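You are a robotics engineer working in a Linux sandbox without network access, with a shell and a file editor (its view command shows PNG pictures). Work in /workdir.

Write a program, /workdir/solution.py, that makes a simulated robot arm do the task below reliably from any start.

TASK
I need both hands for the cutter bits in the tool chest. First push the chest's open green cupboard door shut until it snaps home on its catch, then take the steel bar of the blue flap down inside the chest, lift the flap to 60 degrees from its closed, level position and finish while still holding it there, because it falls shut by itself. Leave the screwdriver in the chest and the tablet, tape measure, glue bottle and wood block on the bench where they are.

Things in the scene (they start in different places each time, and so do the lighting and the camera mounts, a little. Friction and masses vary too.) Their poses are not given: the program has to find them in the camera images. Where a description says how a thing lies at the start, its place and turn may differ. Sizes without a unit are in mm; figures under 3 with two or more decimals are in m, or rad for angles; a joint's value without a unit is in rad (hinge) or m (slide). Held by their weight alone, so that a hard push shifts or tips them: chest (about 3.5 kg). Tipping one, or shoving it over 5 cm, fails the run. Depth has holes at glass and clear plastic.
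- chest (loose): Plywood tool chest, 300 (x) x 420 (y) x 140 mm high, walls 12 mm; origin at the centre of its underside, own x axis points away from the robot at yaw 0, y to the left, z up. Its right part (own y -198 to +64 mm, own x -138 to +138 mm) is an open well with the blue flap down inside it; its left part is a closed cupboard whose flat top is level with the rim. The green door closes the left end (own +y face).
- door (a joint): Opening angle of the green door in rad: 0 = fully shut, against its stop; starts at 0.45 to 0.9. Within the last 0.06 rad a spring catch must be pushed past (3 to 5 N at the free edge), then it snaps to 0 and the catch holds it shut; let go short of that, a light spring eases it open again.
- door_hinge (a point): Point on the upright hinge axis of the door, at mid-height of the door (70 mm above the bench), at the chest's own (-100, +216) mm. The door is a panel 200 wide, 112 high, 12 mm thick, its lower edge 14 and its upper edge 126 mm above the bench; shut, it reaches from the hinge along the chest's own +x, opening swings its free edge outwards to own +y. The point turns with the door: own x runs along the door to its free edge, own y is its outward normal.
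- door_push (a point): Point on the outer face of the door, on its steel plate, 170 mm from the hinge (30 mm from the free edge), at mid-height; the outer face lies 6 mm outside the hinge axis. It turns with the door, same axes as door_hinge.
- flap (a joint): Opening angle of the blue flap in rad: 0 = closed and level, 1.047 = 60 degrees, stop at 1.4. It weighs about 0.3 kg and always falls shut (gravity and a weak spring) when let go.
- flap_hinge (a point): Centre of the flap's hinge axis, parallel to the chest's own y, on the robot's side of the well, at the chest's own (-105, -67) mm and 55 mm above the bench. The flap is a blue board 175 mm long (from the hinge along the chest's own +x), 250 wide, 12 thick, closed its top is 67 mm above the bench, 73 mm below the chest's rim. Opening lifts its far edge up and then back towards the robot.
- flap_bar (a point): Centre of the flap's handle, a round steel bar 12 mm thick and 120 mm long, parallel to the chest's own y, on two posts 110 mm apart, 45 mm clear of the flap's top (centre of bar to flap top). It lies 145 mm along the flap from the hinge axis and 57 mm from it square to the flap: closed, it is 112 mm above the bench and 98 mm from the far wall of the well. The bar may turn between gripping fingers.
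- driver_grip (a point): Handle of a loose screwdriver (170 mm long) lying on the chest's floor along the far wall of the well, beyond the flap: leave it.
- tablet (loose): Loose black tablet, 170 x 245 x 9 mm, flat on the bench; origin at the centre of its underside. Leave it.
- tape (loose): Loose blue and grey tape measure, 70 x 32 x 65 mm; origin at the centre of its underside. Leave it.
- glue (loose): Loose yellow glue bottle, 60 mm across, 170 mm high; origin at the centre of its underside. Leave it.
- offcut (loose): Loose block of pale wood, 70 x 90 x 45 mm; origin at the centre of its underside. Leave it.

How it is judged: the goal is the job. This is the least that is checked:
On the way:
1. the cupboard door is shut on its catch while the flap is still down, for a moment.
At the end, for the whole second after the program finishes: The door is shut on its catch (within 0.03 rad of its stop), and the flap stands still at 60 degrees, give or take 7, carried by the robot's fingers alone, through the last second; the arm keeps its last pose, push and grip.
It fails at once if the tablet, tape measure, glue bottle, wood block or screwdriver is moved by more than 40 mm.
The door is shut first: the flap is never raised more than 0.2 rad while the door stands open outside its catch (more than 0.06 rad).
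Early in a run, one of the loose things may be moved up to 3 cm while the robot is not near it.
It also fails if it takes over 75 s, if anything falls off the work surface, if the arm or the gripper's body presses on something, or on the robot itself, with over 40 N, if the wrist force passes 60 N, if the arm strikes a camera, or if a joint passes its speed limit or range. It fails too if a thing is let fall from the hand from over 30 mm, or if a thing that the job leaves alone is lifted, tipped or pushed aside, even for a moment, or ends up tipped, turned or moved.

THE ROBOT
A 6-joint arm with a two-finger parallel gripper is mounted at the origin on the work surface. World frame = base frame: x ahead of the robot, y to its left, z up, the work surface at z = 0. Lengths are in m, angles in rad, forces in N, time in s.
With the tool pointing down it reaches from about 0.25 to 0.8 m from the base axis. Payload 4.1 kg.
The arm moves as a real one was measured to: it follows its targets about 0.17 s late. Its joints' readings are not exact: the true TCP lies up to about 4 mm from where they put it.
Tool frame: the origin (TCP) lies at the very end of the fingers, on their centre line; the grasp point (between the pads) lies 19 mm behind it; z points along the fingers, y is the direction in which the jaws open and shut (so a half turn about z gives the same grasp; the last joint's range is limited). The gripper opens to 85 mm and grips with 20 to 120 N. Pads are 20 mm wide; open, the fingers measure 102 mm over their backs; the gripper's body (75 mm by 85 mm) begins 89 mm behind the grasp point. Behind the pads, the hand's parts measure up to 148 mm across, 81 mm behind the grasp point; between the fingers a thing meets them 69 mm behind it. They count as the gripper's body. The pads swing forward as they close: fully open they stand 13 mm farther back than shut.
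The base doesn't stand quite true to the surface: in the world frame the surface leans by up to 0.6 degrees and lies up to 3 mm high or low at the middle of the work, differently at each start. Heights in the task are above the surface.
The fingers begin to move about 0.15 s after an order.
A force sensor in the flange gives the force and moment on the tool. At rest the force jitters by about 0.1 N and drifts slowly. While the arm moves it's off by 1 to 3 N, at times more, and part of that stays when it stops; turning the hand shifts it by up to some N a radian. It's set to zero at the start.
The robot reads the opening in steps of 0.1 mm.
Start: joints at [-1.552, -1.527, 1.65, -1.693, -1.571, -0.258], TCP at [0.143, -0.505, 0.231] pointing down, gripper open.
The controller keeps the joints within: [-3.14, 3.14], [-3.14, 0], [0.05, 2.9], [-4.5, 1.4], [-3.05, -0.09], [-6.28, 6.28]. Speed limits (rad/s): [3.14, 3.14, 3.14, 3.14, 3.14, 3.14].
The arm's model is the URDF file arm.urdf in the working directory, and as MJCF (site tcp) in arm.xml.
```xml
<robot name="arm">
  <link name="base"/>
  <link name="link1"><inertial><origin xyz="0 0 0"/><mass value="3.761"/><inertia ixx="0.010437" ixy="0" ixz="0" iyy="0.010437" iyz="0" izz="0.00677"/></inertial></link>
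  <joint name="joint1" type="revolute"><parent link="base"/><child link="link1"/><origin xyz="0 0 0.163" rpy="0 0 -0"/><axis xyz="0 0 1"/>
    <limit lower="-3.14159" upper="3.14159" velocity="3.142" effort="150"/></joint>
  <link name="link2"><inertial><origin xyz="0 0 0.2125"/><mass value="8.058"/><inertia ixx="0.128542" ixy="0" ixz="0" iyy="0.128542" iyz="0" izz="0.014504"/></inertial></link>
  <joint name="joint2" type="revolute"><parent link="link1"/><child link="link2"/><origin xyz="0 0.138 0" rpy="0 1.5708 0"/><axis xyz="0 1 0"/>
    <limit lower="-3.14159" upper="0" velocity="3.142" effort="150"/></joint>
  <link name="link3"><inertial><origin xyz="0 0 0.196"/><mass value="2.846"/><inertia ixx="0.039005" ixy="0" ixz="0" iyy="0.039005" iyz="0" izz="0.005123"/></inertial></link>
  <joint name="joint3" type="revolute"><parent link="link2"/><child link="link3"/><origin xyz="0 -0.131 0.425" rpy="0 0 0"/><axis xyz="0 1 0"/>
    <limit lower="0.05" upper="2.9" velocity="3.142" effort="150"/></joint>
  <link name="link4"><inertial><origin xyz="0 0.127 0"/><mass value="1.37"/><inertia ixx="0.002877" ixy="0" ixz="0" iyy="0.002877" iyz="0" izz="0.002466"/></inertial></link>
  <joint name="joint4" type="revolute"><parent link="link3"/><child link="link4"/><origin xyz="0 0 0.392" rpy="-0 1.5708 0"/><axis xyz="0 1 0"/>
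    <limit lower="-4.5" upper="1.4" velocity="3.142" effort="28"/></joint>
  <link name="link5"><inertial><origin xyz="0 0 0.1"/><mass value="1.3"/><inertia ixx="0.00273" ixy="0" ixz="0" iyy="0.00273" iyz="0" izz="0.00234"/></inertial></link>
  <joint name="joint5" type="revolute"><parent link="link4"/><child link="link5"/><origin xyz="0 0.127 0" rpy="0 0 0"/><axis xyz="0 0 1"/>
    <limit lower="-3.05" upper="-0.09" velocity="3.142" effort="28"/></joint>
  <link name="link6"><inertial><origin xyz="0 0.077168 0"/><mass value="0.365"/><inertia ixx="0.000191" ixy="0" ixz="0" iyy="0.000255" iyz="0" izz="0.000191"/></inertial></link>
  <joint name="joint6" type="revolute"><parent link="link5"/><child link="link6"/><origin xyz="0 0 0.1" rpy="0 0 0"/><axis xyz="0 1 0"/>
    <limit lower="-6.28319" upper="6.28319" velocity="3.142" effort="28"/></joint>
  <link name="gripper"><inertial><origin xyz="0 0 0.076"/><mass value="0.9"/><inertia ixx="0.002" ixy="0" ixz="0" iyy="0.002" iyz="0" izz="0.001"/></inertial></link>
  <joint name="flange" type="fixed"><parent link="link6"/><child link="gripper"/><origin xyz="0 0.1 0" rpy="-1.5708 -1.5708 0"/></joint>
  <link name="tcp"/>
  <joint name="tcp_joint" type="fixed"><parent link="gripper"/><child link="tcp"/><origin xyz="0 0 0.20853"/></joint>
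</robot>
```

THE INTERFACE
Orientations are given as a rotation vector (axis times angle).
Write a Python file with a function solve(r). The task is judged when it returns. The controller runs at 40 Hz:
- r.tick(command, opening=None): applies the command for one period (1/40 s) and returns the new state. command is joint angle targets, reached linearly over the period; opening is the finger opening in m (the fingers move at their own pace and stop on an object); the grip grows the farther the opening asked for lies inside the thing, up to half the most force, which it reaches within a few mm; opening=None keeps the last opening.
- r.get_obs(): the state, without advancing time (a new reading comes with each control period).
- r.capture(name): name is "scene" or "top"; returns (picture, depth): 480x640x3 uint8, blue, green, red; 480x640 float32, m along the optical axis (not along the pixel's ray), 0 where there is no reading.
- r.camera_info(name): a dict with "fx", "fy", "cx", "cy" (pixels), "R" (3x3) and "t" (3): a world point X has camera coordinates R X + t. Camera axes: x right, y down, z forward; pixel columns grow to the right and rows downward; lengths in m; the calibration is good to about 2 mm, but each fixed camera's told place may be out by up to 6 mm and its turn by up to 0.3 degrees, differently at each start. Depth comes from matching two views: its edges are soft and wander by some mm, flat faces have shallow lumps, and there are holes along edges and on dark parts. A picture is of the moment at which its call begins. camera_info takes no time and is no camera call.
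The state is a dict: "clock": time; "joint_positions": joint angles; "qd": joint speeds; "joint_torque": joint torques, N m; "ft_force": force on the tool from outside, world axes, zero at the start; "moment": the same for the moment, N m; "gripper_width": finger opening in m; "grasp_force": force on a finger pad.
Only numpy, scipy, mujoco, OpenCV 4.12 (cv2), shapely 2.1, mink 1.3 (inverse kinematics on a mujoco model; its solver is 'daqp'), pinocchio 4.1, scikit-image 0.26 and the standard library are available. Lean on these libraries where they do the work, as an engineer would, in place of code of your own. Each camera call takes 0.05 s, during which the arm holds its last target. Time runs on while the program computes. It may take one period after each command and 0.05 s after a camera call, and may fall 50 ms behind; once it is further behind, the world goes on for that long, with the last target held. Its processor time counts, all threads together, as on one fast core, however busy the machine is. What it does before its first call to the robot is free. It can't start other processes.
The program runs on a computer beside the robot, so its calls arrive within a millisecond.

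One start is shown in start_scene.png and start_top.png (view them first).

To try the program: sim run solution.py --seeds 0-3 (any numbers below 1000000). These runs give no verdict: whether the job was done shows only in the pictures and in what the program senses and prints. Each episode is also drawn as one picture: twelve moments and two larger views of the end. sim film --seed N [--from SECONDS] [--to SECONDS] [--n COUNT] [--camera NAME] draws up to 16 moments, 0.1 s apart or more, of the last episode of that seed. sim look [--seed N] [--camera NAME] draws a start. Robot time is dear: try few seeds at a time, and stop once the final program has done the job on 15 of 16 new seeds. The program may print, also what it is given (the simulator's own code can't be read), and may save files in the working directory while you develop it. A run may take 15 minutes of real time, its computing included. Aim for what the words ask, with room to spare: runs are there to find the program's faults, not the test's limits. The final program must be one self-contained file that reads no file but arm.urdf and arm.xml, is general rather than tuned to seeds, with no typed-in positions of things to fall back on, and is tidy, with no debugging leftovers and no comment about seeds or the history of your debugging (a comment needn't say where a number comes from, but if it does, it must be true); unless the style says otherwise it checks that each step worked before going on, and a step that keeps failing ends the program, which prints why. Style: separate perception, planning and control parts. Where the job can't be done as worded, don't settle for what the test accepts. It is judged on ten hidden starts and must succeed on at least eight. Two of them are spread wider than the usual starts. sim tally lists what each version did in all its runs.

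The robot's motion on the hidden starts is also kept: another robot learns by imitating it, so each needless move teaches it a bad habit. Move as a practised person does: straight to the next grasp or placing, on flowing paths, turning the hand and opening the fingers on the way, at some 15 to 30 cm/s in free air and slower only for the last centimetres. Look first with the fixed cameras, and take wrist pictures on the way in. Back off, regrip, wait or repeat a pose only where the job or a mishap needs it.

View /workdir/start_scene.png

View /workdir/start_top.png

```bash
cd /workdir; ls -la; cat arm.xml; sim --help; nproc
```

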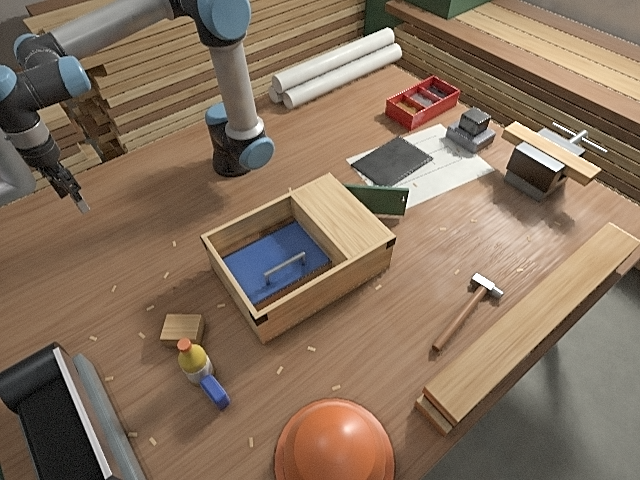

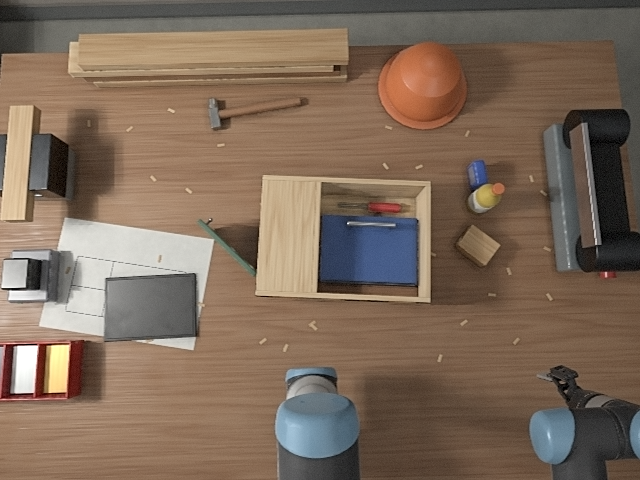

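```text
total 956
drwxr-xr-x  3 agent agent   4096 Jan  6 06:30 .
drwxr-xr-x 23 root  root    4096 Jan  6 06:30 ..
-rw-r--r--  1 agent agent   2854 Jan  1  1970 arm.urdf
-rw-r--r--  1 agent agent   1909 Jan  1  1970 arm.xml
drwxr-xr-x  2 agent agent   4096 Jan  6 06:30 pics
-rw-r--r--  1 agent agent 528431 Jan  1  1970 start_scene.png
-rw-r--r--  1 agent agent 424356 Jan  1  1970 start_top.png
<mujoco model="arm">
  <compiler angle="radian" eulerseq="XYZ"/>
  <worldbody>
    <body name="link1" pos="0 0 0.163" euler="0 0 -0">
      <joint name="joint1" axis="0 0 1" range="-3.14159 3.14159" armature="2.92"/>
      <inertial pos="0 0 0" mass="3.761" fullinertia="0.010437 0.010437 0.00677 0 0 0"/>
      <body name="link2" pos="0 0.138 0" euler="0 1.5708 0">
        <joint name="joint2" axis="0 1 0" range="-3.14159 0" armature="2.92"/>
        <inertial pos="0 0 0.2125" mass="8.058" fullinertia="0.128542 0.128542 0.014504 0 0 0"/>
        <body name="link3" pos="0 -0.131 0.425" euler="0 0 0">
          <joint name="joint3" axis="0 1 0" range="0.05 2.9" armature="2.59"/>
          <inertial pos="0 0 0.196" mass="2.846" fullinertia="0.039005 0.039005 0.005123 0 0 0"/>
          <body name="link4" pos="0 0 0.392" euler="-0 1.5708 0">
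            <joint name="joint4" axis="0 1 0" range="-4.5 1.4" armature="0.303"/>
            <inertial pos="0 0.127 0" mass="1.37" fullinertia="0.002877 0.002877 0.002466 0 0 0"/>
            <body name="link5" pos="0 0.127 0" euler="0 0 0">
              <joint name="joint5" axis="0 0 1" range="-3.05 -0.09" armature="0.298"/>
              <inertial pos="0 0 0.1" mass="1.3" fullinertia="0.00273 0.00273 0.00234 0 0 0"/>
              <body name="link6" pos="0 0 0.1" euler="0 0 0">
                <joint name="joint6" axis="0 1 0" range="-6.28319 6.28319" armature="0.292"/>
                <inertial pos="0 0.077168 0" mass="0.365" fullinertia="0.000191 0.000255 0.000191 0 0 0"/>
                <body name="gripper" pos="0 0.1 0" euler="-1.5708 -1.5708 0">
                  <inertial pos="0 0 0.076" mass="0.9" diaginertia="0.002 0.002 0.001"/>
                  <site name="tcp" pos="0 0 0.20853"/>
                </body>
              </body>
            </body>
          </body>
        </body>
      </body>
    </body>
  </worldbody>
</mujoco>usage: sim [-h] {run,look,film,tally} ...

positional arguments:
  {run,look,film,tally}

options:
  -h, --help            show this help message and exit
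4
```

```bash
cd /workdir; sim run --help; sim look --help; sim film --help; ls pics; mkdir -p data; cat > grab.py <<'E'
import numpy as np, pickle, os, time
def solve(r):
    d={}
    for n in ("top","scene"):
        d[n]=[r.capture(n) for _ in range(2)]
        d[n+"_info"]=r.camera_info(n)
    d["obs"]=r.get_obs()
    print(d["obs"], d["top_info"], d["scene_info"])
    k=len(os.listdir("/workdir/data"))
    pickle.dump(d,open("/workdir/data/%d.pkl"%int(time.time()*1000),"wb"))
E
sim run grab.py --seeds 0-0; ls data
```

```text
usage: sim run [-h] [--seeds SEEDS] [--film] program

positional arguments:
  program

options:
  -h, --help     show this help message and exit
  --seeds SEEDS
  --film
usage: sim look [-h] [--seed SEED] [--camera CAMERA]

options:
  -h, --help       show this help message and exit
  --seed SEED
  --camera CAMERA
usage: sim film [-h] [--seed SEED] [--from START] [--to STOP] [--n N]
                [--camera CAMERA]

options:
  -h, --help       show this help message and exit
  --seed SEED
  --from START
  --to STOP
  --n N
  --camera CAMERA
seed 0: ran (1.5 s)
  peaks (forces smoothed over 0.04 s; joint_speed as a share of its limit): {'wrist_N': 0.01, 'joint_speed': 0.0}
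  printed:
    {'clock': 0.2, 'joint_positions': array([-1.552116, -1.527096,  1.649592, -1.693188, -1.570812, -0.258096]), 'qd': array([ 0.00026474,  0.00020113,  0.00066824, -0.00108223,  0.00138059,
            0.0004462 ]), 'joint_torque': array([-7.53939057e-02, -2.46340519e+01, -2.29631200e+01, -2.51824344e+00,
            7.68550627e-04, -1.01818255e-02]), 'ft_force': array([-0.37317854, -0.10498917, -0.42083813]), 'moment': array([0.00122472, 0.00916665, 0.00104941]), 'grasp_force': 0.0, 'gripper_width': 0.085408} {'fx': 482.52684749209857, 'fy': 482.52684749209857, 'cx': 319.01090519079014, 'cy': 232.37047216082928, 'R': array([[-0.00731152, -0.99996515, -0.00403102],
           [-0.98691642,  0.00786529, -0.16104073],
           [ 0.16106682,  0.00280082, -0.98693953]]), 't': array([-0.03497563,  0.5378302 ,  1.24367302])} {'fx': 427.8098627345456, 'fy': 427.8098627345456, 'cx': 318.58012300683816, 'cy': 237.03794421795163, 'R': array([[ 0.60222395,  0.79829985,  0.00660855],
           [ 0.63976711, -0.47764497, -0.60212401],
           [-0.47751897,  0.36684143, -0.79837523]]), 't': array([-0.29240626, -0.28733202,  1.51825562])}
1 run
1799217071788.pkl
```

```bash
cd /workdir; sed -i '/print(d/d' grab.py; sim run grab.py --seeds 1-11 | grep -c ran; cd data; i=0; for f in $(ls | sort); do mv $f s$i.pkl; i=$((i+1)); done; ls; cd ..; ls pics; cat > v.py <<'E'
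import pickle,numpy as np,cv2
ims=[pickle.load(open(f"data/s{i}.pkl","rb"))["top"][0][0] for i in range(12)]
cv2.imwrite("m.png",np.vstack([np.hstack([im[60:400,80:560] for im in ims[k*4:k*4+4]]) for k in range(3)]))
d=pickle.load(open("data/s0.pkl","rb"))
rows=[]
for n in("top","scene"):
    im,z=d[n][0];c=d[n+"_info"]
    v,u=np.mgrid[:480,:640]
    P=(np.dstack([(u-c['cx'])/c['fx']*z,(v-c['cy'])/c['fy']*z,z])-c['t'])@c['R']
    h=cv2.applyColorMap(np.clip((P[...,2]+.02)/.18*255,0,255).astype(np.uint8),cv2.COLORMAP_TURBO);h[z==0]=0
    rows.append(np.hstack([cv2.resize(x[130:350,170:470],None,fx=3,fy=3,interpolation=cv2.INTER_NEAREST) for x in(im,h)]))
cv2.imwrite("h.png",np.vstack(rows))
E
python3 v.py
```

View /workdir/m.png

View /workdir/h.png

```text
11
s0.pkl
s1.pkl
s10.pkl
s2.pkl
s3.pkl
s4.pkl
s5.pkl
s6.pkl
s7.pkl
s8.pkl
s9.pkl
Traceback (most recent call last):
  File "/workdir/v.py", line 2, in <module>
    ims=[pickle.load(open(f"data/s{i}.pkl","rb"))["top"][0][0] for i in range(12)]
                     ~~~~^^^^^^^^^^^^^^^^^^^^^^^
FileNotFoundError: [Errno 2] No such file or directory: 'data/s11.pkl'
```

```text
The path /workdir/m.png does not exist. Please provide a valid path.
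```

```text
The path /workdir/h.png does not exist. Please provide a valid path.
```

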